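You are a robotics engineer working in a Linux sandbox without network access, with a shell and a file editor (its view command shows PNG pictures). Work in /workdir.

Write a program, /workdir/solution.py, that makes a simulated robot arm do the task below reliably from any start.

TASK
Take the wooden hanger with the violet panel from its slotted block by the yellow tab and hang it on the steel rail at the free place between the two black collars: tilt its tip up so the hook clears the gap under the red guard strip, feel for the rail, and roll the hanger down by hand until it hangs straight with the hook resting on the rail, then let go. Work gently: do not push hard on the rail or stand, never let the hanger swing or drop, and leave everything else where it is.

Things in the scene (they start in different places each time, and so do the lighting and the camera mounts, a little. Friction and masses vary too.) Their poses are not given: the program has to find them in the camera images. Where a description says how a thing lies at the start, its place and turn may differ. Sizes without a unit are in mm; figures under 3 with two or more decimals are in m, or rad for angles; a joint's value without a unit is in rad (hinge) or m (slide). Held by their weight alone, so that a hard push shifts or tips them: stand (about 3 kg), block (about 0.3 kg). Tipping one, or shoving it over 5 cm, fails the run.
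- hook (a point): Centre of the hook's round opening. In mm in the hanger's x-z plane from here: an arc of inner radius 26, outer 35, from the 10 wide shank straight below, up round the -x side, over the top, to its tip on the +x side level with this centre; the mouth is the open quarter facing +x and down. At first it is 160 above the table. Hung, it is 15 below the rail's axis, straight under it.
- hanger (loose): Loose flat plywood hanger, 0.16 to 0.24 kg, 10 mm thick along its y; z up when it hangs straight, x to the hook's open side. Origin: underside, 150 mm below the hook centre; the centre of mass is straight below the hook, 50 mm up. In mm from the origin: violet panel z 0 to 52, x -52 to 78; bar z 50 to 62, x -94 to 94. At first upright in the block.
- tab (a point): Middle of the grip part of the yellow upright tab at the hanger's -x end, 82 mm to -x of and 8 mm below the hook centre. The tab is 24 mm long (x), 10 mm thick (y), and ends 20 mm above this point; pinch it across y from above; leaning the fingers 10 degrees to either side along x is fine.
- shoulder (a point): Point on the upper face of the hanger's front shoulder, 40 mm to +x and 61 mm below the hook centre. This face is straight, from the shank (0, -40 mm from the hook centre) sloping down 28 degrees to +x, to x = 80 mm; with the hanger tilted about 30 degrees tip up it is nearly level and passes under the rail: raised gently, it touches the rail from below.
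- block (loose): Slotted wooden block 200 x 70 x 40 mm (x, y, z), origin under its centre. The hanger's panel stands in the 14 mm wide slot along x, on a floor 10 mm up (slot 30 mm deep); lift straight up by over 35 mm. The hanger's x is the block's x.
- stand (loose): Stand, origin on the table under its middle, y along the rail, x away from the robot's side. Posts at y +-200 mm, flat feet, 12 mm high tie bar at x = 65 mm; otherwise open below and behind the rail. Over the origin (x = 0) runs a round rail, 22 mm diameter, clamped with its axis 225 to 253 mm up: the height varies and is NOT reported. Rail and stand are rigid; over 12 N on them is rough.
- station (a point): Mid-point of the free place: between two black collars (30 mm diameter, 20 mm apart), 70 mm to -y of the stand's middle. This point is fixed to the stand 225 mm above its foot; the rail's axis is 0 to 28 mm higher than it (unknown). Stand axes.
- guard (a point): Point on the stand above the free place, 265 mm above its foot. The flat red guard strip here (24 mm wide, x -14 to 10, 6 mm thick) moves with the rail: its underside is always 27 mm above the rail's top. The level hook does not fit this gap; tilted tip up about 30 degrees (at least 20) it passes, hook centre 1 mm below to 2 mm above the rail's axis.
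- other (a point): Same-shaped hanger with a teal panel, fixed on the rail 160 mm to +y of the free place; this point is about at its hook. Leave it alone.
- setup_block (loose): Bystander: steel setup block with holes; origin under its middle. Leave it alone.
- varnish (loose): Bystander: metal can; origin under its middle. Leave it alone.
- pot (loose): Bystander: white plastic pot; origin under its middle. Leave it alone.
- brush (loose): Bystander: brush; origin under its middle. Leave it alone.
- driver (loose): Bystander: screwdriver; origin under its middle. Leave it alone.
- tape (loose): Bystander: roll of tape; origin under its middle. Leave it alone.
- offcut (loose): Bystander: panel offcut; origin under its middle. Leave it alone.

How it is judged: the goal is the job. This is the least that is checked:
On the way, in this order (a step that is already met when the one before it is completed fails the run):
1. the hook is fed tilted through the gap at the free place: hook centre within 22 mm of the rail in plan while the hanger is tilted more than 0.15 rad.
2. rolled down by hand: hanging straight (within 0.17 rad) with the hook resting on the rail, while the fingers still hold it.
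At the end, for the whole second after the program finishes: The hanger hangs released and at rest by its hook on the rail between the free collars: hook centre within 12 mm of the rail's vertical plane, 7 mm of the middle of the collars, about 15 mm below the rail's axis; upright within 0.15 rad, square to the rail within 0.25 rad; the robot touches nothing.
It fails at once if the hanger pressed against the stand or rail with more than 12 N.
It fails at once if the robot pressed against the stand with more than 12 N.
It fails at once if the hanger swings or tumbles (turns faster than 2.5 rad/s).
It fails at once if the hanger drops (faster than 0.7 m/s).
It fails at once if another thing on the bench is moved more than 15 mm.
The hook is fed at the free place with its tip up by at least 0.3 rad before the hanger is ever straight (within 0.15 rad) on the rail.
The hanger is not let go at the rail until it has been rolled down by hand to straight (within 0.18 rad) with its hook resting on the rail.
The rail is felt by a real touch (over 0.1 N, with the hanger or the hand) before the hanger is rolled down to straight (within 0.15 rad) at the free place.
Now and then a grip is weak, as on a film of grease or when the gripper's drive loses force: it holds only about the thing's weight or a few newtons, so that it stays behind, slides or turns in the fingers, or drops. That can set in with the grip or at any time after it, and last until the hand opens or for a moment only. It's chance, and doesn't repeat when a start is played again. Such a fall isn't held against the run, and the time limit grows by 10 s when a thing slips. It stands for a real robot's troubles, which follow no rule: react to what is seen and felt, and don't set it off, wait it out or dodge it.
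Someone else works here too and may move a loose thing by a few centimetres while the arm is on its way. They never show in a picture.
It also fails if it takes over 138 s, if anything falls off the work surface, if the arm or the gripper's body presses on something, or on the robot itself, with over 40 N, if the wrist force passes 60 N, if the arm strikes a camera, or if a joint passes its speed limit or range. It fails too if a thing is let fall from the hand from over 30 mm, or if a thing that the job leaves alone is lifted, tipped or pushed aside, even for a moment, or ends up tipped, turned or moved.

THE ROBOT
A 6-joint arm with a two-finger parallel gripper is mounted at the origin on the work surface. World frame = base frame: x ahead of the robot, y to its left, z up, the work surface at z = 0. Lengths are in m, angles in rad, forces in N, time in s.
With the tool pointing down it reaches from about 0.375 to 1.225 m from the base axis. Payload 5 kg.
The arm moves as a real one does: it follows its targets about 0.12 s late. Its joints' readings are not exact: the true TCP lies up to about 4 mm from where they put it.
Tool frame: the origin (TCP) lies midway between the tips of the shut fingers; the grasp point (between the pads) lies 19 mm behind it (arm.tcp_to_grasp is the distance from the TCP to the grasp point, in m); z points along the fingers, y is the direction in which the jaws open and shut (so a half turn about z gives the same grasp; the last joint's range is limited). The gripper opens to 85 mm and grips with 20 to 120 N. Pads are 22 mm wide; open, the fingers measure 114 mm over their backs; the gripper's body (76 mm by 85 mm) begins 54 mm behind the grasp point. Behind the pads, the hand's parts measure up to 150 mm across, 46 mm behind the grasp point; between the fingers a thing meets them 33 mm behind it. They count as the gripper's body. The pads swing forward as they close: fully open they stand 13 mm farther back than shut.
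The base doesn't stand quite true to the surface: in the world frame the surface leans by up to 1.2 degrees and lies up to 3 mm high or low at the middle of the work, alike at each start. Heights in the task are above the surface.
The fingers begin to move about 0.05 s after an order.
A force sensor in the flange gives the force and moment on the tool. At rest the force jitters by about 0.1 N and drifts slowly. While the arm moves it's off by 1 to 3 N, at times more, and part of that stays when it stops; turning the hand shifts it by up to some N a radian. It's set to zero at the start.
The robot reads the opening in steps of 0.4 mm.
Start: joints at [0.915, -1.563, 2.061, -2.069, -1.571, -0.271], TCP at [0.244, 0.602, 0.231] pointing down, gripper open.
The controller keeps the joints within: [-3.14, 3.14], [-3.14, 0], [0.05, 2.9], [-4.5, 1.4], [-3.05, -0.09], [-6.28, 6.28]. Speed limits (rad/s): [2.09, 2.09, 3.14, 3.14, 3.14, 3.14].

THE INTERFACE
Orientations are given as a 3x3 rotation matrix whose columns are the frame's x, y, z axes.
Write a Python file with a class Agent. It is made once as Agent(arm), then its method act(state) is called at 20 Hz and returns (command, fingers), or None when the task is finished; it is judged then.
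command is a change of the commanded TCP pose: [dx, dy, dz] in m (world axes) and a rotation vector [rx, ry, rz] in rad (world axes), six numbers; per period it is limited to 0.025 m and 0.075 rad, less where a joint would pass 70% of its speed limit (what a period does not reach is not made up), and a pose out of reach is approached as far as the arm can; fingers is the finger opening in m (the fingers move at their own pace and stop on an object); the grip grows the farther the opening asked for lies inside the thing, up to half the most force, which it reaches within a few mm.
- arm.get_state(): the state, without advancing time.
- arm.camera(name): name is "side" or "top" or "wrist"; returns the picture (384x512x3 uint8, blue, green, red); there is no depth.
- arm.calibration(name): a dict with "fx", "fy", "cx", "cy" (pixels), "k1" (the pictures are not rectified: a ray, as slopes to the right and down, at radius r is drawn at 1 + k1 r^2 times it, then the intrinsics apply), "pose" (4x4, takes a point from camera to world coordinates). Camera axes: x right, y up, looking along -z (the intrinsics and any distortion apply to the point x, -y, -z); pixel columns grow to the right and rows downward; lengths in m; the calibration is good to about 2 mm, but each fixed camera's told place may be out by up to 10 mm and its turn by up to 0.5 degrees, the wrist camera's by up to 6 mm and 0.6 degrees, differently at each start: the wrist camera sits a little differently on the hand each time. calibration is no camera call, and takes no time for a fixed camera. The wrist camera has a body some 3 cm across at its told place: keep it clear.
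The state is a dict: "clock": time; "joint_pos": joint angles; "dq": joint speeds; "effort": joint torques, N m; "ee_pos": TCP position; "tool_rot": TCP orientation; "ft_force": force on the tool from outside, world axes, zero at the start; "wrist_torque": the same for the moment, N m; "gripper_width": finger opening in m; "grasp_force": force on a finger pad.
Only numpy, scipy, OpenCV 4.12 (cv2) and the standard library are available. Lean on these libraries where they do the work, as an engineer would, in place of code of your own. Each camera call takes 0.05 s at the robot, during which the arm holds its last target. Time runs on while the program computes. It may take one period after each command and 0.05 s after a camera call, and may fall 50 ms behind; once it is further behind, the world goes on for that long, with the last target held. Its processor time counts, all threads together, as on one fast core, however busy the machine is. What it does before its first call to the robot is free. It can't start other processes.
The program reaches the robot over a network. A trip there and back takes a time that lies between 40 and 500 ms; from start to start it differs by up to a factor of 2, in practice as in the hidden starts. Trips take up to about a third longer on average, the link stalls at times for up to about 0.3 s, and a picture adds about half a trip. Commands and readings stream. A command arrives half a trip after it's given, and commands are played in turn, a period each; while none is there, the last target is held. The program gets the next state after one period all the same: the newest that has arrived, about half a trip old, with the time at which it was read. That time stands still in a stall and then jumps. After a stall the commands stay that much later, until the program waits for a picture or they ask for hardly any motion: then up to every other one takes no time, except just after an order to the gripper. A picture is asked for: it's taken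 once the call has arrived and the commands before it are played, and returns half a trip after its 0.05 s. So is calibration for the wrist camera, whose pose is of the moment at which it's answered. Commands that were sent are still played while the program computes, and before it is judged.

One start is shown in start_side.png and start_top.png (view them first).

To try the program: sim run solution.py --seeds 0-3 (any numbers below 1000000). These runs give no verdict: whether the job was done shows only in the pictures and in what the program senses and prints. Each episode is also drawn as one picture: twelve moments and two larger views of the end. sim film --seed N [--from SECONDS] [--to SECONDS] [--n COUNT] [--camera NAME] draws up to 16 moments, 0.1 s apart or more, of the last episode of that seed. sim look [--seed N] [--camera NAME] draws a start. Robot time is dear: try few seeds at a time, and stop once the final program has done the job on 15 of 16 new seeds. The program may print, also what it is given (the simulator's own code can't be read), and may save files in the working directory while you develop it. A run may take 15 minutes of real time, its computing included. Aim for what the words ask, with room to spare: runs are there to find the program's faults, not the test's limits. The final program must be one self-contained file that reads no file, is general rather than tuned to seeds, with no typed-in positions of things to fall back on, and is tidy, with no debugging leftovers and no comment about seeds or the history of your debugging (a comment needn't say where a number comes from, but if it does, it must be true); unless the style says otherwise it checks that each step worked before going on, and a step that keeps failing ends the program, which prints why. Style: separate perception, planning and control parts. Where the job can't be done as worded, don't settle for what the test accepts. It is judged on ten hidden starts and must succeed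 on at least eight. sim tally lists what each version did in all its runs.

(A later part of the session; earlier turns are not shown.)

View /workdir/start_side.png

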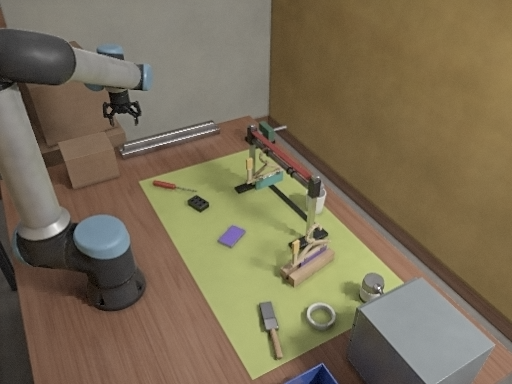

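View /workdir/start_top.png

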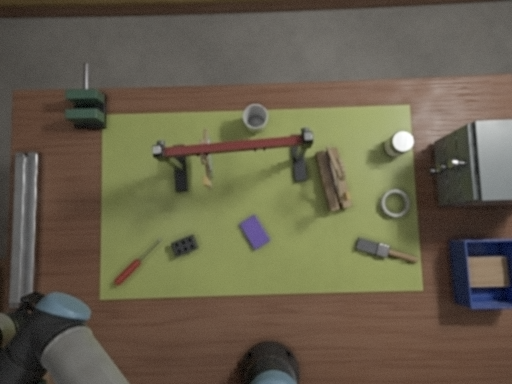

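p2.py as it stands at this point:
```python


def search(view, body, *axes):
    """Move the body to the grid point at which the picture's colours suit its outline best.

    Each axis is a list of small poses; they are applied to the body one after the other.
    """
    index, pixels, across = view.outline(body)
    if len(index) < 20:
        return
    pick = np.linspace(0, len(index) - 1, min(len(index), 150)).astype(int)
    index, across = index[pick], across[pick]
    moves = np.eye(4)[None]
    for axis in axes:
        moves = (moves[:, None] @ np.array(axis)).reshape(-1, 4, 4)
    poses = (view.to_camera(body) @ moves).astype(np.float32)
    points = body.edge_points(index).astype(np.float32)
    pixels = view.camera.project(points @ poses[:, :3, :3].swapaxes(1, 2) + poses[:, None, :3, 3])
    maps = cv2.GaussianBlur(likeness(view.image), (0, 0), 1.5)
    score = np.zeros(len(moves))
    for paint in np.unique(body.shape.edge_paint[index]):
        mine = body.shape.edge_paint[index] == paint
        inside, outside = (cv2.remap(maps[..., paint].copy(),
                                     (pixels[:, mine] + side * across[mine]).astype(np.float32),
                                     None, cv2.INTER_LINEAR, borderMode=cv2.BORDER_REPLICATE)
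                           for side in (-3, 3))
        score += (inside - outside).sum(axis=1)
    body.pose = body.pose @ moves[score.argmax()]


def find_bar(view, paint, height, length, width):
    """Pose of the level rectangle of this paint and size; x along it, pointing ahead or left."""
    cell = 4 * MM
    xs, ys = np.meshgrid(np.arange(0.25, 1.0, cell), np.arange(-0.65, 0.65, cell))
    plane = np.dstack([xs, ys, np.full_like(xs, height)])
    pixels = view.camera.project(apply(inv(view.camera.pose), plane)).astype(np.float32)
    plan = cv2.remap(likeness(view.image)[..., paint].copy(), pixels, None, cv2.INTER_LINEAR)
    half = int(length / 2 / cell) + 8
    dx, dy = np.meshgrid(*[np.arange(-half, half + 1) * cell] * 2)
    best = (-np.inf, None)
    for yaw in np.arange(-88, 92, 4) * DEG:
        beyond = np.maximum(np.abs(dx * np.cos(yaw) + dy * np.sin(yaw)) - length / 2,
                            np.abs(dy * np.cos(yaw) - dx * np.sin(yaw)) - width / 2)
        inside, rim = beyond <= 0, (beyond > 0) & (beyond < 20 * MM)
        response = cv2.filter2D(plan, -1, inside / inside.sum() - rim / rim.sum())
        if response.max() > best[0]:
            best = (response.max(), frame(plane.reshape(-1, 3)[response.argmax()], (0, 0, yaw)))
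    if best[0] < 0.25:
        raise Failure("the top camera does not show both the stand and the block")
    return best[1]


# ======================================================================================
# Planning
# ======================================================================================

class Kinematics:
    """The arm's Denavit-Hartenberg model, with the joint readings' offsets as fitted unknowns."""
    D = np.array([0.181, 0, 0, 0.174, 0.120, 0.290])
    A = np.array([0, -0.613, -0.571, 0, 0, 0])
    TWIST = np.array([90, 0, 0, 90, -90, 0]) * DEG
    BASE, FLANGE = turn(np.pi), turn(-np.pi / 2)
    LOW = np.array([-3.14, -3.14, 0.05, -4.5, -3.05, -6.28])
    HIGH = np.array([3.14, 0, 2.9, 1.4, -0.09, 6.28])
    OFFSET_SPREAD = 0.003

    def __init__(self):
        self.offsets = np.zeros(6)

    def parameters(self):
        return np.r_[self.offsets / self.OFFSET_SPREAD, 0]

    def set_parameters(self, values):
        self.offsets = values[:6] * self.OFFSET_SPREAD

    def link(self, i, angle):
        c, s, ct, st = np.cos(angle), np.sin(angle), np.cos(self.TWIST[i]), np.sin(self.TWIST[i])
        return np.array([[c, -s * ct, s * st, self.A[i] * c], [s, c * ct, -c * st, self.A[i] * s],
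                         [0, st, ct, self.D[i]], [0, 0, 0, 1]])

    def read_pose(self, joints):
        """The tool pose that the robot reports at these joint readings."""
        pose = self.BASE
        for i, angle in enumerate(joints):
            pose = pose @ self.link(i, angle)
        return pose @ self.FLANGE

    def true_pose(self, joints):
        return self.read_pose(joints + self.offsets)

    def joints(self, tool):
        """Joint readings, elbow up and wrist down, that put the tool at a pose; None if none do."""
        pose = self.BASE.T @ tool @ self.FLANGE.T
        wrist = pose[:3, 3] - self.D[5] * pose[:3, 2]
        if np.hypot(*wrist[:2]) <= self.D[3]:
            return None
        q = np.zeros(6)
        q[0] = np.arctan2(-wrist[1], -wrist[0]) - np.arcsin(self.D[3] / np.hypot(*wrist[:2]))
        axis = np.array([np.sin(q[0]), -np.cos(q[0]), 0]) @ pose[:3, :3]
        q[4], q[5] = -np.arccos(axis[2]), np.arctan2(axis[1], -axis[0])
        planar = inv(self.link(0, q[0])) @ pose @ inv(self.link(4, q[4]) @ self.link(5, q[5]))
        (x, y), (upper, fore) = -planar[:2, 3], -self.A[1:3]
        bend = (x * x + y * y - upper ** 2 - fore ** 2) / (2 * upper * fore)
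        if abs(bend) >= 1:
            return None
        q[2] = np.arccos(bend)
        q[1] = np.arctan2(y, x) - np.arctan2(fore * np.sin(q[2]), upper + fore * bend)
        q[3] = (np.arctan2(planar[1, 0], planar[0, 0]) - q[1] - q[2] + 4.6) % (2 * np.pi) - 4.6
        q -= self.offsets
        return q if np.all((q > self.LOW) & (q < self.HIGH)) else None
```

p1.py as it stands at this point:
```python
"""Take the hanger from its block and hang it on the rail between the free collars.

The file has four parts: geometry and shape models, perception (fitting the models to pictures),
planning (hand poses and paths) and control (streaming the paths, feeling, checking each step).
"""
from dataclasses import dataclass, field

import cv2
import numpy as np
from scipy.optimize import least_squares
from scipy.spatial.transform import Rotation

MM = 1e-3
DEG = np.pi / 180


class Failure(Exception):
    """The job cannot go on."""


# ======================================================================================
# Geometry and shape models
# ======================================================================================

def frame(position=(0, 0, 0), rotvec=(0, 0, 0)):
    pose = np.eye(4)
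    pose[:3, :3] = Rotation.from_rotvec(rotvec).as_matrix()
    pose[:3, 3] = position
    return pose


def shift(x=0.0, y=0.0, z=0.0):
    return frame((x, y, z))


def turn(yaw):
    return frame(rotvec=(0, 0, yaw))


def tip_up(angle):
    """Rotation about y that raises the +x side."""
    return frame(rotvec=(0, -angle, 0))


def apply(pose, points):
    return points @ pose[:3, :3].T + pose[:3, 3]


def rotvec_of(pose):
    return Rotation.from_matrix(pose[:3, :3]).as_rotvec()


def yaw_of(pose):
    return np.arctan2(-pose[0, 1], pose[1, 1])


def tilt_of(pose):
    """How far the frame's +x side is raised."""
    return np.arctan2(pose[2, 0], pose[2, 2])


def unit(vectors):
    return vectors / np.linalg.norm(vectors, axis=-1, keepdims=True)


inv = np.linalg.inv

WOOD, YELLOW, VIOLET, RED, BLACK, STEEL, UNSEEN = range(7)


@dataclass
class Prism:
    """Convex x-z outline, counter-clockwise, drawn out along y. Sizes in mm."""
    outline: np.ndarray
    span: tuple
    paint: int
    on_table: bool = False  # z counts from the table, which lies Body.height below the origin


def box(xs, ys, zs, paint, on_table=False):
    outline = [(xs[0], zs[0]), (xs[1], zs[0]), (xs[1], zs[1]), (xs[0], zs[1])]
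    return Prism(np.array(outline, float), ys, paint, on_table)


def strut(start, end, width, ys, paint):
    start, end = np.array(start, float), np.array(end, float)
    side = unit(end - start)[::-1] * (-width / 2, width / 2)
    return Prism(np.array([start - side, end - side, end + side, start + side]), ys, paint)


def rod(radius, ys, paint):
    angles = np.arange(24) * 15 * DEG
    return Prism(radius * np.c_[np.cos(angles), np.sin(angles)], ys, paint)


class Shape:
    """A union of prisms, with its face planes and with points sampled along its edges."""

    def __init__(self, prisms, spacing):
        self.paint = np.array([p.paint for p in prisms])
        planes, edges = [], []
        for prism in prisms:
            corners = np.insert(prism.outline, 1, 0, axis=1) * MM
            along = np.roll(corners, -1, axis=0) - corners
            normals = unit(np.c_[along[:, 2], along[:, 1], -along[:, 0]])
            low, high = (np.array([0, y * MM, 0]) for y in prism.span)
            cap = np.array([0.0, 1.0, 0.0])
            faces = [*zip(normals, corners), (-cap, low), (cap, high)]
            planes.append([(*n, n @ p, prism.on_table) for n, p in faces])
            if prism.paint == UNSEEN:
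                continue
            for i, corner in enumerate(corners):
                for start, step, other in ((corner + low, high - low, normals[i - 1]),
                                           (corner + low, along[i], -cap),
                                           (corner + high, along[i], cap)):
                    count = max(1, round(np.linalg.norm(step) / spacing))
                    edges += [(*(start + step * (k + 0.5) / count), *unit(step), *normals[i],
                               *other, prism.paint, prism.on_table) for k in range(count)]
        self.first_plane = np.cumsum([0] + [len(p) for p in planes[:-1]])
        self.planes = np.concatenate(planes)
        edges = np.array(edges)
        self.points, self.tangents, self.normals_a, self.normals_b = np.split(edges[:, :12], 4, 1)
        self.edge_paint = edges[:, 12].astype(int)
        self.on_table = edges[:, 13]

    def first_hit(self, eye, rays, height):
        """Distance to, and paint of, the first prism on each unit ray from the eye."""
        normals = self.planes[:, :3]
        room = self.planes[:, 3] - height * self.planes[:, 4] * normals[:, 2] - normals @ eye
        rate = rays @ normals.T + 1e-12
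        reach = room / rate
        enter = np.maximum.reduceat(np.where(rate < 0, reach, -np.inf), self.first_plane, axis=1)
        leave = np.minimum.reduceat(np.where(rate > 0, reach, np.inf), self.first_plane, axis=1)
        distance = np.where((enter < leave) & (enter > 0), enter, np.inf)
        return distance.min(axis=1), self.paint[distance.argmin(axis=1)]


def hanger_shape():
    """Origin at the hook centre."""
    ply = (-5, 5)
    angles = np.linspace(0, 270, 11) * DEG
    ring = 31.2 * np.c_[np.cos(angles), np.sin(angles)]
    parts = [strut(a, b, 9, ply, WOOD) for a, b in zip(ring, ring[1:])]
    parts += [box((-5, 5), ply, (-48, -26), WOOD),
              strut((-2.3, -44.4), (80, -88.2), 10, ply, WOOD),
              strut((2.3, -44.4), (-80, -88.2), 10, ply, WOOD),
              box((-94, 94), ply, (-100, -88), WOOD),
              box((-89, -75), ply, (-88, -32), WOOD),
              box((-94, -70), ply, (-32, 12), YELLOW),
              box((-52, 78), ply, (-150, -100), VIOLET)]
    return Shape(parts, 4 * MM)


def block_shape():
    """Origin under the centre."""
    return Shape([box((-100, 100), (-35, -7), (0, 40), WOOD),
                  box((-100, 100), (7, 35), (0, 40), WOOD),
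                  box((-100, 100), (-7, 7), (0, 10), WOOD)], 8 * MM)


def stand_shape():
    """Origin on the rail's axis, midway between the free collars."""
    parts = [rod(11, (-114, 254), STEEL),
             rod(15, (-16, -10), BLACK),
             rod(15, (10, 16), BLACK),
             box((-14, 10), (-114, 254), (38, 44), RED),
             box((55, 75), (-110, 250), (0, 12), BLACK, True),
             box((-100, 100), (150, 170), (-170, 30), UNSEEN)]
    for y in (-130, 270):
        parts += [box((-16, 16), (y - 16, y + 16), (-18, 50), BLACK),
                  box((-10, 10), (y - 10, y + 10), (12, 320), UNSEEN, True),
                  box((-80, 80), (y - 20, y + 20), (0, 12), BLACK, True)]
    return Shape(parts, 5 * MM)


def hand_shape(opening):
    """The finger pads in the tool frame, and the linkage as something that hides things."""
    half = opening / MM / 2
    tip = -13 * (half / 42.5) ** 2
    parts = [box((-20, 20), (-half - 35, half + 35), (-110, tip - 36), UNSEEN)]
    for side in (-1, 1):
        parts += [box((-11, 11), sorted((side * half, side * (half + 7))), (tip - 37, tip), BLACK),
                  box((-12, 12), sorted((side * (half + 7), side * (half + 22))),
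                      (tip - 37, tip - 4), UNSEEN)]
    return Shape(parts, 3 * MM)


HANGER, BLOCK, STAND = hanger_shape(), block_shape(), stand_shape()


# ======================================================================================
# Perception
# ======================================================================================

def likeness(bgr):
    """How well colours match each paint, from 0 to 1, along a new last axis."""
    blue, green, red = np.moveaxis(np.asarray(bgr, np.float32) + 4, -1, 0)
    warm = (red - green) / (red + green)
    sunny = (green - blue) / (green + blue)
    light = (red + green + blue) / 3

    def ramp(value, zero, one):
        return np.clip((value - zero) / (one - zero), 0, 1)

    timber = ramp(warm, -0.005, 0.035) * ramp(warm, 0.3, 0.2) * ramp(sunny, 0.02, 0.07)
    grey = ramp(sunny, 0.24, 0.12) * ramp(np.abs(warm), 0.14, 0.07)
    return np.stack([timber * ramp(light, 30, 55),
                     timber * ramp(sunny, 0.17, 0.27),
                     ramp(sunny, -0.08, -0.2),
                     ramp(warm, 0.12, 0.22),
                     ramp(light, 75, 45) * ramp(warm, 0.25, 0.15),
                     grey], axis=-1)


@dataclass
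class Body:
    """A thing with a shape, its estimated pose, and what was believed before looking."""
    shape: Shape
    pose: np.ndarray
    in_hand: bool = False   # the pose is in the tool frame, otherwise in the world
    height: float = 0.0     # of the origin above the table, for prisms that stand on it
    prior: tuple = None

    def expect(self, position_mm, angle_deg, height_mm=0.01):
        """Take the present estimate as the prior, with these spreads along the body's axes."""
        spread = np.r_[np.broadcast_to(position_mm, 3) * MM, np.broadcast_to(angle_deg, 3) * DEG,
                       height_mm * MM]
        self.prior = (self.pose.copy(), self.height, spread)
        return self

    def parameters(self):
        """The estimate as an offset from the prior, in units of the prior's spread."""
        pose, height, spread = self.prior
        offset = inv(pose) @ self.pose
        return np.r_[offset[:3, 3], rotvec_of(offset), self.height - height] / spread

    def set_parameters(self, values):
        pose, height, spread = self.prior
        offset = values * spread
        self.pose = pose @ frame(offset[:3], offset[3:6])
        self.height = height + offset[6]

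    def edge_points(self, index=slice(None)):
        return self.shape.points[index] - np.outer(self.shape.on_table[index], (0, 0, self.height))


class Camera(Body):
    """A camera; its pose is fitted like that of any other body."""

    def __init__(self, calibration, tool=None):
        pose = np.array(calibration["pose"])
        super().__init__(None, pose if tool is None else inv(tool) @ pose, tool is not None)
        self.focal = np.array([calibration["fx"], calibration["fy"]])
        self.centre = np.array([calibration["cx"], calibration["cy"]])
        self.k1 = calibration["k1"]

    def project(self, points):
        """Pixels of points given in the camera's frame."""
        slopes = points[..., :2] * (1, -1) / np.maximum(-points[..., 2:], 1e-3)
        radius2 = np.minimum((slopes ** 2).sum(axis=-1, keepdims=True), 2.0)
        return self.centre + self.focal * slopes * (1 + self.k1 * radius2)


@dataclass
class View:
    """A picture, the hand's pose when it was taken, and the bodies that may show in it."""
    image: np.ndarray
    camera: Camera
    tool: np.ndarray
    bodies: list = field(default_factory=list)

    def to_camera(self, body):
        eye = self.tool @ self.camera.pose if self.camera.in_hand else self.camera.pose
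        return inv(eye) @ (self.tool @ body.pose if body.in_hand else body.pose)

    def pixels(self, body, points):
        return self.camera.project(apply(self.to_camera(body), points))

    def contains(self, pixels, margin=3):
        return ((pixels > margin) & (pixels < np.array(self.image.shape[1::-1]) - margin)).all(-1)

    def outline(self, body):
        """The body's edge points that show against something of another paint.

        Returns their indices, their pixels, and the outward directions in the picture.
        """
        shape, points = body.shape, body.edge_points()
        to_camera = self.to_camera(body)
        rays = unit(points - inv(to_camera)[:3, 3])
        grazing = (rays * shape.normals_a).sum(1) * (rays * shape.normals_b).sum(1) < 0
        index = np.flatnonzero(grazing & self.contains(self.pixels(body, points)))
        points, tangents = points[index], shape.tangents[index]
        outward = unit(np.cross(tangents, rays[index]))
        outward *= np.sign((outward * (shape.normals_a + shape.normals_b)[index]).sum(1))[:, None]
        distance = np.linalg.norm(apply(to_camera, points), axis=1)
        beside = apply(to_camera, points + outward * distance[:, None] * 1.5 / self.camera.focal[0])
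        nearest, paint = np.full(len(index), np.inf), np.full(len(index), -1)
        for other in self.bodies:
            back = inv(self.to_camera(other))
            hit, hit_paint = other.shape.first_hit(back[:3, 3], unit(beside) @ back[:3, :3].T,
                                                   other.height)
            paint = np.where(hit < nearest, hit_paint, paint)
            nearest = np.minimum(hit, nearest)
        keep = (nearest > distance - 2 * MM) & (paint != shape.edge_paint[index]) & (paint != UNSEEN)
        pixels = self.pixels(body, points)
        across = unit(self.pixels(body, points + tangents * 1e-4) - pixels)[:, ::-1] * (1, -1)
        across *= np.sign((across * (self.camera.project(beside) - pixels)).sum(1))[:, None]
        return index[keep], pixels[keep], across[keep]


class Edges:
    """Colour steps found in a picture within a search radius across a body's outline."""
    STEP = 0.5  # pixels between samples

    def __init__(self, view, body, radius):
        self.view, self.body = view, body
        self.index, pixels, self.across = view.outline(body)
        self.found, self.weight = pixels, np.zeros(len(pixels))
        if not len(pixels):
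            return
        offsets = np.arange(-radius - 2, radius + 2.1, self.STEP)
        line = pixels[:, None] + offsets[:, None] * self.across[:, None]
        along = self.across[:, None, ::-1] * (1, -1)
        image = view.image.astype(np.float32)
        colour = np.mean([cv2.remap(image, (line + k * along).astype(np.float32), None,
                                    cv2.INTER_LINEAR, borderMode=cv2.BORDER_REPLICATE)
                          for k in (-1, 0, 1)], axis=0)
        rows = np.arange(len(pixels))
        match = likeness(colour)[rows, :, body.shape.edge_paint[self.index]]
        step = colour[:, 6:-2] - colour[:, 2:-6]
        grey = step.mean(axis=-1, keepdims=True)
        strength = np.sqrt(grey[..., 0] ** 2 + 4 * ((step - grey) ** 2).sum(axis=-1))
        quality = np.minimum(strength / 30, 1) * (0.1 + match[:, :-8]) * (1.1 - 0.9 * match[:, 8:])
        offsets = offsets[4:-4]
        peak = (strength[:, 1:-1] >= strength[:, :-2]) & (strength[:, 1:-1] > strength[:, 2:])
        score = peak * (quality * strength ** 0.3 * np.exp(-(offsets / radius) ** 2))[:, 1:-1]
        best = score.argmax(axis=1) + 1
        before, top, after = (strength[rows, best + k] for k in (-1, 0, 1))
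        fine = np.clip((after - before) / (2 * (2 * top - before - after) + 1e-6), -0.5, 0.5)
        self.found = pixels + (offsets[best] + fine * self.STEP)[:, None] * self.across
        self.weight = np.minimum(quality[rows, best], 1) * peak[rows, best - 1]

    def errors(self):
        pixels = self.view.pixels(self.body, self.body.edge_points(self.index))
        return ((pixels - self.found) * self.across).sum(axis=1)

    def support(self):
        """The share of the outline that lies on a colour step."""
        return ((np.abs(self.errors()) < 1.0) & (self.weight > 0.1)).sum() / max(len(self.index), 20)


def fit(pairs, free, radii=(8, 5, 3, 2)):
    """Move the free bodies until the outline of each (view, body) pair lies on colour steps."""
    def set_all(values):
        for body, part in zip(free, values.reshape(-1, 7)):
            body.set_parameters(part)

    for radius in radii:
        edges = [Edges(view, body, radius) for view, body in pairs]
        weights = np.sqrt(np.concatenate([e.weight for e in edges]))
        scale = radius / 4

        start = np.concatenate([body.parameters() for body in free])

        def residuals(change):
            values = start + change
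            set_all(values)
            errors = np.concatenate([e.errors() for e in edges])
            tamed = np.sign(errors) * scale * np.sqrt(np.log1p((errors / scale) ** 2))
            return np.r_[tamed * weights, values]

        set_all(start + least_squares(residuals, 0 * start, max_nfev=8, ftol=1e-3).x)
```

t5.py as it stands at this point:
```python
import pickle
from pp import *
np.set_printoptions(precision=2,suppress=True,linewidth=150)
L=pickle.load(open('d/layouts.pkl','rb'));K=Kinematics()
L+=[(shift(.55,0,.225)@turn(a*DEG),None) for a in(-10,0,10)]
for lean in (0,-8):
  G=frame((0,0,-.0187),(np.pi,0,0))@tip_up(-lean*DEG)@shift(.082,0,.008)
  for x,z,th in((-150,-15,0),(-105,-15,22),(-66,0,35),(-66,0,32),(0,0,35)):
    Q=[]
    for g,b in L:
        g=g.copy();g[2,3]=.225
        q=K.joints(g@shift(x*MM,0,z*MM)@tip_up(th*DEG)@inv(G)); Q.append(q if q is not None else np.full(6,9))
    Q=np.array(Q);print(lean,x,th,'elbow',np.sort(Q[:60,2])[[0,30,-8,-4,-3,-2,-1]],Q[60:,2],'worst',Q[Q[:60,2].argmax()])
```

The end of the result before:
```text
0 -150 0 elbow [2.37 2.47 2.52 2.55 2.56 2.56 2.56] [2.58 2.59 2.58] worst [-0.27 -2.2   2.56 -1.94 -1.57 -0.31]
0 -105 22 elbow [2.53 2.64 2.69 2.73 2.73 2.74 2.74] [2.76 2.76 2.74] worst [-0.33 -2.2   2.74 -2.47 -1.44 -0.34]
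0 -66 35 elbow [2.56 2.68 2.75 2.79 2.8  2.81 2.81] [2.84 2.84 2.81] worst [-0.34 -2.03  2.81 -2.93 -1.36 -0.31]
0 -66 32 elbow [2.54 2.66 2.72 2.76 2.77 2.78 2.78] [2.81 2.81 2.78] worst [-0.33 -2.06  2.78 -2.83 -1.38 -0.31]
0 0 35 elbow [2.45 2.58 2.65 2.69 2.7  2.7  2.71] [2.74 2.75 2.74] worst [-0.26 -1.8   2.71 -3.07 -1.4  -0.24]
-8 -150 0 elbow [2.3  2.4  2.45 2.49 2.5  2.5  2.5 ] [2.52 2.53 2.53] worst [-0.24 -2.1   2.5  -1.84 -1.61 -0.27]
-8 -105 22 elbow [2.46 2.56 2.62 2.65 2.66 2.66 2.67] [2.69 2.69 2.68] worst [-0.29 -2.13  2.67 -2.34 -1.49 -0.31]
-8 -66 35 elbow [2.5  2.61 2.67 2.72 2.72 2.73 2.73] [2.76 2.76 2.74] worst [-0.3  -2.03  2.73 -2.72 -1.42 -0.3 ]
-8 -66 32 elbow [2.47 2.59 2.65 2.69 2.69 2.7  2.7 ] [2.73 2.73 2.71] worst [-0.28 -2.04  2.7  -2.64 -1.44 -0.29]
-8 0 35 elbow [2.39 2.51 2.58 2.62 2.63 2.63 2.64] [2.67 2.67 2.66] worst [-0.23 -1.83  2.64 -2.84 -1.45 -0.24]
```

```bash
cd /workdir; python3 - <<'E'
a=open('p1.py').read(); b=open('p2.py').read()
kin=b[b.index('class Kinematics'):]; b=b[:b.index('# =====')]
a=a.replace("from scipy.optimize","from scipy.interpolate import CubicSpline\nfrom scipy.optimize")
a=a.replace("inv = np.linalg.inv\n\n","inv = np.linalg.inv\n\n\n"+kin+"\n\n")
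a=a.replace('''    """A picture, the hand's pose when it was taken, and the bodies that may show in it."""
    image: np.ndarray
    camera: Camera
    tool: np.ndarray
    bodies: list = field(default_factory=list)

    def to_camera(self, body):
        eye = self.tool @ self.camera.pose if self.camera.in_hand else self.camera.pose
        return inv(eye) @ (self.tool @ body.pose if body.in_hand else body.pose)
''','''    """A picture, the arm's joint readings when it was taken, and the bodies that may show."""
    image: np.ndarray
    camera: Camera
    kinematics: Kinematics = None
    joints: np.ndarray = None
    bodies: list = field(default_factory=list)

    @property
    def tool(self):
        return self.kinematics.true_pose(self.joints)

    def to_camera(self, body):
        if body.in_hand == self.camera.in_hand:
            return inv(self.camera.pose) @ body.pose
        return inv(self.camera.pose) @ (self.tool if body.in_hand else inv(self.tool)) @ body.pose
''')
a=a.replace("    half = opening / MM / 2\n    tip = -13 * (half / 42.5) ** 2","    half = opening / MM / 2 + 0.5\n    tip = -13 * (half / 43) ** 2")
a=a.replace("box((-94, 94), ply, (-100, -88), WOOD)","box((-94, 94), ply, (-101, -88), WOOD)").replace("(-150, -100), VIOLET","(-150, -101), VIOLET").replace("box((-94, -70), ply, (-32, 12)","box((-94, -70), ply, (-33, 12)").replace("ply, (-88, -32)","ply, (-88, -33)")
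a=a.replace("ring = 31.2 *","ring = 31.4 *")
b=b.replace("(0, 0), 1.5)","(0, 0), 2.5)").replace("for side in (-3, 3)","for side in (-3.5, 3.5)")
b=b.replace("    if len(index) < 20:\n        return\n","    if len(index) < 20:\n        return 0.0\n").replace("    body.pose = body.pose @ moves[score.argmax()]\n","    body.pose = body.pose @ moves[score.argmax()]\n    return score.max() / len(index)\n")
b=b.replace("one after the other.\n","one after the other.\n    Returns the best score.\n")
c='''
def steps(reach, step):
    return np.arange(-reach, reach + step / 2, step)


def plan_grid(reach_mm, turn_deg):
    """Search axes for a thing that slides on the table."""
    return ([shift(x=d * MM) for d in steps(reach_mm, 5)],
            [shift(y=d * MM) for d in steps(reach_mm, 5)],
            [turn(a * DEG) for a in steps(turn_deg, 3)])


def about_tab(angle):
    """Turning the hanger tip up about the tab, in the hanger's frame."""
    return TAB @ tip_up(angle) @ inv(TAB)


class Scene:
    """What is known of the stand, the block, the hanger and the wrist camera."""
    SEEN = 0.5  # least share of an outline that has to be found

    def __init__(self, kinematics, top_image, top_calibration, wrist_calibration, tool):
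        self.kinematics = kinematics
        self.camera = Camera(wrist_calibration, tool).expect(4, 0.5)
        top = View(top_image, Camera(top_calibration))
        rail_height = sum(RAIL_HEIGHTS) / 2
        guard = find_bar(top, RED, rail_height + 44 * MM, 368 * MM, 24 * MM)
        guard = guard @ turn(-np.copysign(np.pi / 2, yaw_of(guard)))
        self.stand = Body(STAND, guard @ shift(2 * MM, -70 * MM, -44 * MM), height=rail_height)
        block = find_bar(top, WOOD, 40 * MM, 200 * MM, 74 * MM) @ shift(z=-40 * MM)
        self.block = Body(BLOCK, block)
        self.hanger = Body(HANGER, block @ IN_SLOT)
        self.calibrated = False

    def view(self, image, joints, opening):
        hand = Body(hand_shape(opening), np.eye(4), in_hand=True)
        return View(image, self.camera, self.kinematics, joints,
                    [hand, self.stand, self.block, self.hanger])

    def find_fingers(self, view):
        """A first correction of the wrist camera's mount from where the open pads show."""
        fit([(view, view.bodies[0])], [self.camera], (20, 12, 6, 3))

    def find_stand(self, view):
        """Place the stand by this picture; returns how far the free place has shifted."""
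        stand, before = self.stand, self.stand.pose
        for reach, swing in ((0, 0), (50, 9)) if self.calibrated else ((30, 3), (60, 9)):
            stand.pose = before
            search(view, stand, *plan_grid(reach, swing))
            if self.calibrated:
                stand.expect((8, 8, 0.1), (0.02, 0.02, 2))
            else:
                stand.expect(8, (0.7, 0.7, 2), 8)
            fit([(view, stand)], [stand], (12, 8, 5, 3, 2))
            if Edges(view, stand, 2).support() > 0.65:
                break
        if Edges(view, stand, 2).support() < self.SEEN:
            raise Failure("the wrist camera does not find the stand")
        return np.linalg.norm((stand.pose - before)[:3, 3])

    def find_hanger_in_block(self, view):
        """Place the block and the hanger in it; returns how far the tab has shifted."""
        block, hanger = self.block, self.hanger
        before, seat = hanger.pose @ TAB, inv(block.pose) @ hanger.pose
        search(view, block, *plan_grid(50, 15))
        hanger.pose = block.pose @ seat
        height, lean = (0.3, 0.1) if self.calibrated else (4, 0.7)
        fit([(view, block)], [block.expect((8, 8, height), (lean, lean, 3))], (12, 8, 5, 3))
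        hanger.pose = block.pose @ seat
        search(view, hanger, [shift(x=d * MM) for d in steps(20, 2)])
        hanger.expect((4, 2, height), (1, lean, 0.7))
        fit([(view, block), (view, hanger)], [block, hanger], (8, 5, 3, 2))
        if min(Edges(view, body, 2).support() for body in (block, hanger)) < self.SEEN:
            raise Failure("the wrist camera does not find the hanger standing in its block")
        return np.linalg.norm((hanger.pose @ TAB - before)[:3, 3])

    def calibrate(self, views):
        """Fit the camera mount, the joint offsets and all bodies to several pictures at once."""
        bodies = [self.stand.expect(8, (0.7, 0.7, 2), 8), self.block.expect(8, (0.7, 0.7, 2)),
                  self.hanger.expect(8, (0.7, 0.7, 2))]
        pairs = [(view, body) for view in views for body in view.bodies]
        pairs = [pair for pair in pairs if Edges(*pair, 6).support(5) > self.SEEN]
        fit(pairs, bodies + [self.camera, self.kinematics], (7, 4, 2.5, 2))
        self.calibrated = True

    def attach_hanger(self, tool):
        """The closing pads have centred the hanger and squared it to the fingers."""
        held = inv(GRIP) @ inv(tool) @ self.hanger.pose
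        self.hanger.pose = GRIP @ shift(held[0, 3], 0, held[2, 3]) @ tip_up(tilt_of(held))
        self.hanger.in_hand = True

    def detach_hanger(self, tool):
        self.hanger.pose, self.hanger.in_hand = tool @ self.hanger.pose, False

    def find_hanger_in_hand(self, view):
        """Measure the hanger's pose in the fingers; returns whether it is there."""
        hanger, before = self.hanger, self.hanger.pose

        def refine():
            fit([(view, hanger)], [hanger.expect((2, 0.5, 2), (0.4, 3, 0.4))], (10, 6, 3, 2))
            return Edges(view, hanger, 2).support(), hanger.pose

        found = [refine()]
        if found[0][0] < 0.7:
            for angle in np.arange(-60, 21, 10) * DEG:
                hanger.pose = GRIP @ about_tab(angle)
                search(view, hanger, [shift(z=-d * MM) for d in range(-6, 31, 3)],
                       [shift(x=d * MM) for d in steps(9, 3)],
                       [about_tab(a * DEG) for a in steps(4, 2)])
                found.append(refine())
        support, pose = max(found, key=lambda candidate: candidate[0])
        hanger.pose = pose if support > self.SEEN else before
        return support > self.SEEN

    def find_hanger_on_rail(self, view):
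        """Measure the released hanger; returns its pose relative to the free place, or None."""
        fit([(view, self.hanger)], [self.hanger.expect(4, 3)], (12, 8, 5, 3, 2))
        seen = Edges(view, self.hanger, 2).support() > self.SEEN
        return inv(self.stand.pose) @ self.hanger.pose if seen else None


# ======================================================================================
# Planning
# ======================================================================================

FEED_TILT = 35 * DEG
FEED_HEIGHT = -0.5 * MM     # hook centre above the rail's axis while it passes the gap
TOUCH_BACK = 68 * MM        # hook centre in front of the rail while the shoulder feels for it
HUNG_DEPTH = 15 * MM        # hook centre below the rail's axis when it rests on it
CARRY_HEIGHT = 0.33         # hook centre above the table; the hanger clears all but the stand
TRAVEL_HEIGHT = 0.40        # the empty hand clears the stand


def line(start, end, count=12):
    """Poses from start to end: the origin moves straight and the axes turn evenly."""
    rotation = rotvec_of(inv(start) @ end)
    return [shift(*(end - start)[:3, 3] * s) @ start @ frame(rotvec=rotation * s)
            for s in np.linspace(0, 1, count)]


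def raised(pose, height):
    return shift(z=height - pose[2, 3]) @ pose


def at_rail(stand, back, up, tilt):
    """Hanger pose in the plane of the free place, with the hook centre back from the rail."""
    return stand @ shift(-back, 0, up) @ tip_up(tilt)


def shoulder_touch_height():
    """Hook centre above the rail's axis when the tilted shoulder meets the rail."""
    slope = FEED_TILT - SHOULDER_SLOPE
    return (SHOULDER_DROP * np.cos(SHOULDER_SLOPE) - RAIL_RADIUS
            - TOUCH_BACK * np.sin(slope)) / np.cos(slope)


def survey_poses(stand, hanger):
    """Tool poses that show the stand from above and from the front, and the hanger aslant."""
    return ([stand @ shift(-0.05, 0.06, 0.17) @ tip_up(0.25) @ HAND_DOWN,
             stand @ shift(-0.125, 0.0, 0.145) @ tip_up(0.8) @ HAND_DOWN],
            raised(hanger @ shift(-0.04, -0.10), TRAVEL_HEIGHT - 0.02)
            @ frame(rotvec=(0.45, 0, 0)) @ HAND_DOWN)


def post_clearance(stand, hanger):
    """Plan distance from the carried hanger and the hand to the stand's posts and rail."""
    outline = np.array([(x, 0, 0) for x in np.linspace(-94, 94, 9)]
                       + [(x, y, 0) for x in (-120, -44) for y in (-70, 70)] + [(0, -45, 0)]) * MM
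    x, y, _ = apply(inv(stand) @ hanger, outline).T
    return np.hypot(x, y - np.clip(y, -130 * MM, 270 * MM)).min() - 22 * MM


def carry_path(stand, start, end):
    """Hanger poses from start to end on the shortest of some curves that stay clear of the stand."""
    best = (np.inf, None)
    for back in (0.0, 0.1, 0.16, 0.22, 0.28):
        for aside in (0.0, 0.06):
            via = inv(stand) @ start
            via[0, 3], via[1, 3] = min(via[0, 3], -back), via[1, 3] - aside
            via = (stand @ via)[:3, 3]
            path = line(start, end, 21)
            for s, pose in zip(np.linspace(0, 1, 21), path):
                pose[:3, 3] = ((1 - s) ** 3 * start[:3, 3] + 3 * s * (1 - s) * via
                               + s ** 3 * end[:3, 3])
            tight = sum(max(0, 0.05 - post_clearance(stand, pose)) for pose in path)
            cost = np.linalg.norm(np.diff(path, axis=0)[:, :3, 3], axis=1).sum() + 10 * tight
            if cost < best[0]:
                best = (cost, path)
    return best[1]


def timed_joints(kinematics, poses, speed, turn_rate):
    """Joint readings for each control period along the tool poses, starting and ending at rest."""
    joints = [kinematics.joints(pose) for pose in poses]
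    if any(q is None for q in joints):
        raise Failure("a pose that the job needs is out of the arm's reach")
    times = np.cumsum([0] + [max(np.linalg.norm((b - a)[:3, 3]) / speed,
                                 np.linalg.norm(rotvec_of(inv(a) @ b)) / turn_rate,
                                 np.abs(qb - qa).max() / JOINT_RATE, 1e-6)
                             for a, b, qa, qb in zip(poses, poses[1:], joints, joints[1:])])
    ramp = np.clip(times[-1], 0.25, 0.7)
    count = int((times[-1] + ramp) / PERIOD) + 2
    ends = np.minimum(np.arange(count) + 0.5, count - 0.5 - np.arange(count)) * PERIOD
    rate = np.sin(np.minimum(ends / ramp, 1) * np.pi / 2) ** 2
    return CubicSpline(times, joints)(np.cumsum(rate) / rate.sum() * times[-1])


# ======================================================================================
# Control
# ======================================================================================

class Slip(Exception):
    """The hanger does not sit in the fingers as it should."""


class Robot:
    """Streams paths to the arm. Methods that take time are generators of commands."""

    def __init__(self, arm):
        self.arm = arm
        self.kinematics = Kinematics()
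        self.state = None
        self.joints = None  # last commanded
        self.fingers = FULL_OPENING

    @property
    def tool(self):
        return self.kinematics.true_pose(self.joints)

    def command(self, joints):
        old, new = (self.kinematics.read_pose(q) for q in (self.joints, joints))
        self.joints = joints
        return np.r_[(new - old)[:3, 3], rotvec_of(new @ inv(old))]

    def hold(self, seconds):
        for _ in range(round(seconds / PERIOD)):
            yield np.zeros(6)

    def follow(self, poses, speed, turn_rate=0.8, stop=None):
        """Run along the tool poses; returns True if stop() ended the motion early."""
        for joints in timed_joints(self.kinematics, poses, speed, turn_rate):
            yield self.command(joints)
            if stop and stop():
                return True
        return False

    def move(self, goal, speed, turn_rate=0.8, stop=None):
        return (yield from self.follow(line(self.tool, goal), speed, turn_rate, stop))

    def picture(self):
        """A wrist picture and the state that goes with it, once the arm has come to rest."""
        yield from self.hold(0.3)
        image = self.arm.camera("wrist")
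        self.state = self.arm.get_state()
        return image, self.state

    def wrench(self):
        return np.r_[self.state["ft_force"], self.state["wrist_torque"]]

    def mean_wrench(self, seconds=0.5):
        samples = []
        for command in self.hold(seconds):
            yield command
            samples.append(self.wrench())
        return np.mean(samples, axis=0)

    def load_at(self, point, direction, baseline):
        """The force along a direction at a point that best explains the change in the wrench."""
        flange = self.state["ee_pos"] - self.state["tool_rot"][:, 2] * SENSOR_BEHIND_TCP
        pattern = np.r_[direction, np.cross(point - flange, direction)]
        weighted = pattern / WRENCH_NOISE ** 2
        return weighted @ (self.wrench() - baseline) / (weighted @ pattern)

    def feel(self, direction, reach, point, force):
        """Creep until the given force opposes the motion at a point.

        Returns the tool pose at which that force was read, or None if it never came.
        """
        baseline = yield from self.mean_wrench()
        loads = []

        def pressed():
            loads.append(self.load_at(point, -direction, baseline))
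            return len(loads) > 2 and min(loads[-2:]) > force

        touched = yield from self.move(shift(*direction * reach) @ self.tool, CREEP, stop=pressed)
        return self.kinematics.true_pose(self.state["joint_pos"]) if touched else None


class Agent:
    def __init__(self, arm):
        self.robot = Robot(arm)
        self.scene = None
        self.commands = self.job()

    def act(self, state):
        self.robot.state = state
        try:
            return next(self.commands), self.robot.fingers
        except StopIteration:
            return None
        except Failure as failure:
            print("Giving up:", failure)
            return None

    def job(self):
        yield from self.survey()
        yield from self.grasp()
        yield from self.lift()
        yield from self.carry()
        yield from self.feel_rail()
        yield from self.feed()
        yield from self.roll_down()
        yield from self.release()

    def look(self):
        image, state = yield from self.robot.picture()
        return self.scene.view(image, state["joint_pos"], state["gripper_width"])

    @property
    def held(self):
        """World pose of the hanger in the fingers."""
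        return self.robot.tool @ self.scene.hanger.pose

    def move_hanger(self, path, speed, turn_rate=0.5, stop=None):
        to_tool = inv(self.scene.hanger.pose)
        return (yield from self.robot.follow([pose @ to_tool for pose in path], speed, turn_rate,
                                             stop))

    def go(self, goal, speed, turn_rate=0.5, stop=None):
        return (yield from self.move_hanger(line(self.held, goal), speed, turn_rate, stop))

    def check_grip(self):
        view = yield from self.look()
        if not self.scene.find_hanger_in_hand(view):
            raise Failure("lost")
        if abs(tilt_of(inv(GRIP) @ self.scene.hanger.pose)) > 8 * DEG:
            raise Failure("turned")
        return view

    def survey(self):
        robot, arm = self.robot, self.robot.arm
        robot.joints = np.array(robot.state["joint_pos"])
        self.scene = scene = Scene(robot.kinematics, arm.camera("top"), arm.calibration("top"),
                                   arm.calibration("wrist"), robot.tool)
        stand_poses, hanger_pose = survey_poses(scene.stand.pose, scene.hanger.pose)
        yield from robot.move(raised(robot.tool, TRAVEL_HEIGHT), 0.3)
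        views = []
        for pose in stand_poses:
            yield from robot.move(pose, 0.35)
            views.append((yield from self.look()))
            scene.find_fingers(views[-1])
            scene.find_stand(views[-1])
        yield from robot.move(hanger_pose, 0.35)
        views.append((yield from self.look()))
        scene.find_hanger_in_block(views[-1])
        yield from robot.move(raised(self.grasp_pose(), TRAVEL_HEIGHT - 0.02), 0.3)
        yield from robot.move(self.grasp_pose(0.09), 0.25)
        views.append((yield from self.look()))
        scene.find_hanger_in_block(views[-1])
        scene.calibrate(views)

    def grasp_pose(self, above=0.0):
        return self.scene.hanger.pose @ shift(z=above) @ inv(GRIP)

    def grasp(self):
        robot, scene = self.robot, self.scene
        robot.fingers = APPROACH_OPENING
        for _ in range(4):
            yield from robot.move(self.grasp_pose(0.05), 0.15)
            if scene.find_hanger_in_block((yield from self.look())) > 4 * MM:
                continue
            yield from robot.move(self.grasp_pose(), 0.08)
            if scene.find_hanger_in_block((yield from self.look())) < 2 * MM:
                break
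        else:
            raise Failure("the hanger does not stay where it was seen")
        for robot.fingers in np.linspace(APPROACH_OPENING, 0, 20):
            yield from robot.hold(PERIOD)
        yield from robot.hold(0.4)
        scene.attach_hanger(robot.tool)

    def lift(self):
        yield from self.go(self.held @ shift(z=0.05), 0.05)
        yield from self.check_grip()
        yield from self.go(raised(self.held, CARRY_HEIGHT), 0.2)

    def carry(self):
        scene = self.scene
        front = at_rail(scene.stand.pose, 0.16, -HUNG_DEPTH, 0)
        yield from self.move_hanger(
            carry_path(scene.stand.pose, self.held, raised(front, CARRY_HEIGHT)), 0.25)
        yield from self.check_grip()
        yield from self.go(front, 0.15)
        yield from self.go(at_rail(scene.stand.pose, 0.11, -HUNG_DEPTH, 22 * DEG), 0.08)
        scene.find_stand((yield from self.check_grip()))

    def feel_rail(self):
        robot, scene = self.robot, self.scene
        yield from self.go(at_rail(scene.stand.pose, TOUCH_BACK, -3 * MM, FEED_TILT), 0.05)
        scene.find_stand((yield from self.check_grip()))
        height = shoulder_touch_height()
        yield from self.go(at_rail(scene.stand.pose, TOUCH_BACK, height - 4 * MM, FEED_TILT), 0.015)
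        yield from self.check_grip()
        up = scene.stand.pose[:3, 2]
        tool = yield from robot.feel(up, 9 * MM, scene.stand.pose[:3, 3], 0.4)
        if tool is None:
            raise Failure("no rail")
        error = (inv(scene.stand.pose) @ tool @ scene.hanger.pose)[2, 3] - height
        print("touch error", error / MM)
        yield from self.go(at_rail(scene.stand.pose, TOUCH_BACK, FEED_HEIGHT, FEED_TILT), 0.02)

    def feed(self):
        scene = self.scene
        yield from self.check_grip()
        yield from self.go(at_rail(scene.stand.pose, 0.055, FEED_HEIGHT, FEED_TILT), 0.02)
        yield from self.go(at_rail(scene.stand.pose, 0, FEED_HEIGHT, FEED_TILT), 0.012)

    def roll_down(self):
        robot, scene = self.robot, self.scene
        yield from self.check_grip()
        yield from self.go(at_rail(scene.stand.pose, 0, -7 * MM, FEED_TILT), 0.02)
        yield from self.go(at_rail(scene.stand.pose, 0, -7 * MM, 0), 0.05, 0.3)
        yield from self.go(at_rail(scene.stand.pose, 0, -HUNG_DEPTH + 3 * MM, 0), 0.02)
        yield from self.check_grip()
        tool = yield from robot.feel(-scene.stand.pose[:3, 2], 8 * MM, scene.stand.pose[:3, 3], 0.8)
        if tool is None:
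            raise Failure("no seat")
        print("seat", (inv(scene.stand.pose) @ tool @ scene.hanger.pose)[:3, 3] / MM)
        yield from robot.move(shift(z=-0.2 * MM) @ tool, 0.01)
        yield from self.check_grip()

    def release(self):
        robot, scene = self.robot, self.scene
        scene.detach_hanger(robot.tool)
        for robot.fingers in np.linspace(6 * MM, 20 * MM, 20):
            yield from robot.hold(PERIOD)
        robot.fingers = APPROACH_OPENING
        yield from robot.hold(0.4)
        yield from robot.move(scene.stand.pose @ shift(-0.125, 0, 0.07) @ tip_up(0.45) @ HAND_DOWN, 0.08)
        for _ in range(3):
            view = yield from self.look()
            pose = scene.find_hanger_on_rail(view)
            print("final", pose is not None and (pose[:3, 3] / MM, rotvec_of(pose) / DEG))
'''
a=a.replace('''    def support(self):
        """The share of the outline that lies on a colour step."""
        return ((np.abs(self.errors()) < 1.0) & (self.weight > 0.1)).sum() / max(len(self.index), 20)''','''    def support(self, tolerance=1.0):
        """The share of the outline that lies on a colour step."""
        good = (np.abs(self.errors()) < tolerance) & (self.weight > 0.1)
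        return good.sum() / max(len(self.index), 20)''')
a=a.replace('''hanger_shape(), block_shape(), stand_shape()
''','''hanger_shape(), block_shape(), stand_shape()
RAIL_RADIUS = 11 * MM
RAIL_HEIGHTS = (0.225, 0.253)
SHOULDER_DROP, SHOULDER_SLOPE = 40 * MM, 28 * DEG
TAB = shift(-82 * MM, 0, -8 * MM)           # in the hanger's frame
IN_SLOT = shift(z=160 * MM)                 # the hanger in the block's frame
HAND_DOWN = frame(rotvec=(np.pi, 0, 0))     # fingers down, wrist camera on the +x side
GRIP = shift(z=-19 * MM) @ HAND_DOWN @ inv(TAB)     # the held hanger in the tool frame
''')
a=a.replace('''DEG = np.pi / 180
''','''DEG = np.pi / 180
PERIOD = 0.05
JOINT_RATE = 1.0
FULL_OPENING, APPROACH_OPENING = 85 * MM, 40 * MM
CREEP = 1.2 * MM
SENSOR_BEHIND_TCP = 0.17
WRENCH_NOISE = np.repeat([0.25, 0.015], 3)
''')
open('solution.py','w').write(a+b+c)
E
cat > hook.py <<'E'

# ---------------- development logging ----------------
import pickle as _p, time as _t, copy as _c, os as _os, traceback as _tb
np.set_printoptions(precision=2,suppress=True,linewidth=170)
_L=dict(log=[],views=[],ev=[]); _A=[None]; _ph=['']
def _now(): return _A[0].robot.state['clock']
def _snap(sc): return dict(cam=sc.camera.pose.copy(),off=sc.kinematics.offsets.copy(),stand=sc.stand.pose.copy(),h=sc.stand.height,block=sc.block.pose.copy(),hanger=sc.hanger.pose.copy(),inh=sc.hanger.in_hand)
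def _pp(T): return f"{T[:3,3]*1e3} {rotvec_of(T)/DEG}"
def _wrap(name):
    f=getattr(Scene,name)
    def g(sc,view,*a,**k):
        t=_t.process_time(); v=view[-1] if isinstance(view,list) else view; pre=_snap(sc); r='EXC'
        try:
            r=f(sc,view,*a,**k); return r
        finally:
            dt=_t.process_time()-t
            _L['ev'].append((name,_now(),[i for i,x in enumerate(_L['views']) if x[0] is v.image][0],pre,_snap(sc)))
            su=lambda b:f"{Edges(v,b,2).support():.2f}"
            if 'stand' in name: m=f"{_pp(sc.stand.pose)} h={sc.stand.height*1e3:.1f} s={su(sc.stand)}"
            elif 'in_hand' in name: m=f"{_pp(inv(TAB)@inv(GRIP)@sc.hanger.pose@TAB)} s={su(sc.hanger)}"
            elif 'rail' in name: m=f"{_pp(inv(sc.stand.pose)@sc.hanger.pose)} s={su(sc.hanger)}"; r=r is not None
            elif 'block' in name: m=f"{_pp(sc.hanger.pose)} s={su(sc.block)},{su(sc.hanger)}"
            else: m=f"cam {sc.camera.parameters()[:6]*[4,4,4,.5,.5,.5]} off {sc.kinematics.offsets*1e3}"+(f" stand {_pp(sc.stand.pose)} h={sc.stand.height*1e3:.1f}" if 'cal' in name else '')
            print(f"{_now():5.1f} {name[5:]} {dt:.1f}s {m} -> {r*1e3:.1f}" if isinstance(r,float) else f"{_now():5.1f} {name[5:]} {dt:.1f}s {m} -> {r}")
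    setattr(Scene,name,g)
for _n in [n for n in vars(Scene) if n.startswith('find_') or n=='calibrate']: _wrap(_n)
_v=Scene.view
def _view(sc,image,joints,opening):
    _L['views'].append((image,joints,opening,_now())); return _v(sc,image,joints,opening)
Scene.view=_view
_i=Scene.__init__
def _init(sc,k,*a): _L['init']=a; _i(sc,k,*a)
Scene.__init__=_init
def _phase(name):
    f=getattr(Agent,name)
    def g(s,*a,**k):
        _ph[0]=name; print(f"{_now():5.1f} == {name}"); return (yield from f(s,*a,**k))
    setattr(Agent,name,g)
for _n in 'survey grasp lift carry feel_rail feed roll_down release recover put_back back_out'.split():
    if hasattr(Agent,_n): _phase(_n)
_act=Agent.act
def _a(s,st):
    _A[0]=s
    try: r=_act(s,st)
    except Exception: print(_tb.format_exc()); r=None
    _L['log'].append(dict(st,ph=_ph[0],cmd=s.robot.joints,f=s.robot.fingers))
    if r is None:
        fn=f"d/r{int(_t.time()*10)%1000000}_{_os.getpid()%100}.pkl"; _p.dump(_L,open(fn,'wb')); print('saved',fn)
    return r
Agent.act=_a
E
cat > t6.py <<'E'
import pickle,time,solution as S,viz
from solution import *
np.set_printoptions(precision=2,suppress=True,linewidth=150)
V,log=pickle.load(open('d/e1.pkl','rb'));K=Kinematics()
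W={n:(im,cal,T) for n,c,im,cal,T in V if c=='wrist'}
sc=Scene(K,V[0][2],V[0][3],*W['s0'][1:])
vs={n:sc.view(W[n][0],K.joints(W[n][2]),.085) for n in W}
t=time.time()
for n in('s3','s0'): sc.find_fingers(vs[n]);print(sc.camera.parameters(),sc.find_stand(vs[n]),sc.stand.pose[:3,3]*1e3,time.time()-t)
for n in('h1','h3'): print(sc.find_hanger_in_block(vs[n]),sc.hanger.pose[:3,3]*1e3,time.time()-t)
sc.calibrate([vs[n] for n in('s3','s0','h1','h3')]);print(sc.camera.parameters(),K.offsets*1e3,sc.stand.pose[:3,3]*1e3,sc.stand.height,sc.hanger.pose[:3,3]*1e3,time.time()-t)
L=pickle.load(open('d/layouts.pkl','rb'));r=[]
for g,b in L:
    h=b@IN_SLOT;a,c=survey_poses(g,h);p=carry_path(g,raised(h,.33),raised(at_rail(g,.16,0,0),.33))
    r.append([K.joints(x)[2] for x in a+[c]]+[max(K.joints(x@inv(GRIP))[2] for x in p),post_clearance(g,p[0])*1e3,min(post_clearance(g,x) for x in p)*1e3])
print(np.percentile(r,[0,5,50,100],axis=0))
E
OMP_NUM_THREADS=1 python3 t6.py
```

```text
[-0.28  0.69 -0.42  0.24  0.09 -0.06  0.  ] 0.009668655680927977 [620.35 108.41 234.43] 0.09612202644348145
[-0.3   0.73 -0.41  0.26 -0.   -0.3   0.  ] 0.0023208367312805064 [621.22 108.65 232.29] 0.19154667854309082
0.006364995690763257 [ 551.07 -248.96  163.12] 0.3619410991668701
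0.001507460917560365 [ 551.02 -248.23  164.23] 0.5151107311248779
[-0.27  0.56 -0.36  0.31 -0.15 -1.58 -0.  ] [ 0.42 -0.25  2.1   3.25 -0.8   2.79] [617.56 107.07 230.35] 0.22627243011309903 [ 549.3  -247.83  162.44] 1.446068525314331
[[  1.93   2.41   1.49   2.27  18.02  18.02]
 [  1.95   2.43   1.53   2.28  60.72  43.57]
 [  2.03   2.5    1.75   2.35 155.25  44.  ]
 [  2.14   2.57   2.08   2.43 389.52  44.  ]]
```

```bash
cd /workdir; cat > go.sh <<'E'
cat solution.py hook.py > dev.py; sim run dev.py --seeds $1
E
sh go.sh 3
```

```text
seed 3: ran (73.67 s, 2.89 s of it while the program computed)
  peaks (forces smoothed over 0.04 s; joint_speed as a share of its limit): {'wrist_N': 3.78, 'joint_speed': 0.34}; upsets: ['stand was moved 25 mm at 32.9 s']
  printed:
      0.0 == survey
      5.8 fingers 0.0s cam [-1.23  2.96 -1.79  0.12  0.02 -0.16] off [0. 0. 0. 0. 0. 0.] -> None
      5.8 stand 0.1s [620.97 107.98 233.02] [0.53 0.61 2.18] h=227.2 s=0.96 -> 10.2
      8.5 fingers 0.0s cam [-1.55  0.08 -0.22  0.    0.06 -0.01] off [0. 0. 0. 0. 0. 0.] -> None
      8.5 stand 0.1s [617.59 107.95 230.11] [-0.36  0.94  2.12] h=227.4 s=0.86 -> 4.5
     11.8 hanger_in_block 0.2s [ 547.82 -247.44  164.14] [ 0.14  0.35 -7.22] s=0.96,0.93 -> 9.6
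     15.5 hanger_in_block 0.1s [ 548.15 -246.88  166.89] [ 0.36  0.41 -7.41] s=0.90,0.83 -> 3.0
     15.5 rate 0.7s cam [-0.38 -0.2  -2.05  0.14 -0.05 -0.88] off [ 0.66  1.78  1.99  2.37 -0.75  1.68] stand [615.45 107.33 229.05] [0.25 0.98 1.4 ] h=226.8 -> None
     15.5 == grasp
     18.0 hanger_in_block 0.2s [ 546.52 -247.88  161.15] [ 0.3   1.04 -8.19] s=0.92,0.87 -> 0.5
     20.5 hanger_in_block 0.2s [ 546.75 -247.38  161.16] [ 0.08  1.06 -7.99] s=0.98,0.83 -> 0.3
     22.1 == lift
     24.9 hanger_in_hand 0.5s [-0.5  -0.12 -2.12] [-0.06  0.7   0.11] s=0.66 -> True
     26.6 == carry
     30.2 hanger_in_hand 0.0s [-0.24 -0.06 -1.83] [-0.34  0.48 -0.29] s=0.86 -> True
     34.5 hanger_in_hand 0.0s [-0.08 -0.06 -1.53] [-0.33  0.41 -0.46] s=0.81 -> True
     34.5 stand 0.1s [603.45 127.69 229.33] [0.25 0.98 1.35] h=226.8 s=1.00 -> 23.6
     34.5 == feel_rail
     37.4 hanger_in_hand 0.0s [ 0.21 -0.28 -1.18] [-0.19  0.23 -0.39] s=0.77 -> True
     37.4 stand 0.0s [602.99 127.79 229.34] [0.25 0.98 1.38] h=226.8 s=0.95 -> 0.5
     40.2 hanger_in_hand 0.0s [ 0.36 -0.42 -0.67] [-0.14  0.19 -0.42] s=0.82 -> True
    touch error -0.09838038756641507
     46.4 == feed
     47.5 hanger_in_hand 0.0s [ 0.53 -0.6  -0.14] [-0.04  0.17 -0.41] s=0.79 -> True
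     54.2 == roll_down
     55.3 hanger_in_hand 0.0s [ 0.59 -0.68  0.6 ] [ 0.06  0.29 -0.49] s=0.79 -> True
     60.5 hanger_in_hand 0.0s [ 0.61 -0.75  1.27] [-0.02  0.42 -0.46] s=0.81 -> True
    seat [ -0.03   0.01 -13.86]
     65.2 hanger_in_hand 0.0s [ 0.73 -0.66  1.61] [-0.1   0.48 -0.51] s=0.83 -> True
     65.2 == release
     69.9 hanger_on_rail 0.0s [ -0.2    0.22 -13.49] [ 0.08 -0.42  0.52] s=0.79 -> True
    final (array([ -0.2 ,   0.22, -13.49]), array([ 0.08, -0.42,  0.52]))
     71.0 hanger_on_rail 0.0s [ -0.24   0.23 -13.01] [ 0.15 -0.41  0.63] s=0.78 -> True
    final (array([ -0.24,   0.23, -13.01]), array([ 0.15, -0.41,  0.63]))
     72.0 hanger_on_rail 0.0s [ -0.31   0.25 -13.05] [ 0.15 -0.41  0.64] s=0.78 -> True
    final (array([ -0.31,   0.25, -13.05]), array([ 0.15, -0.41,  0.64]))
    saved d/r181780_72.pkl
seed 3 drawn, picture: /workdir/pics/film_3_3.png
1 run
```

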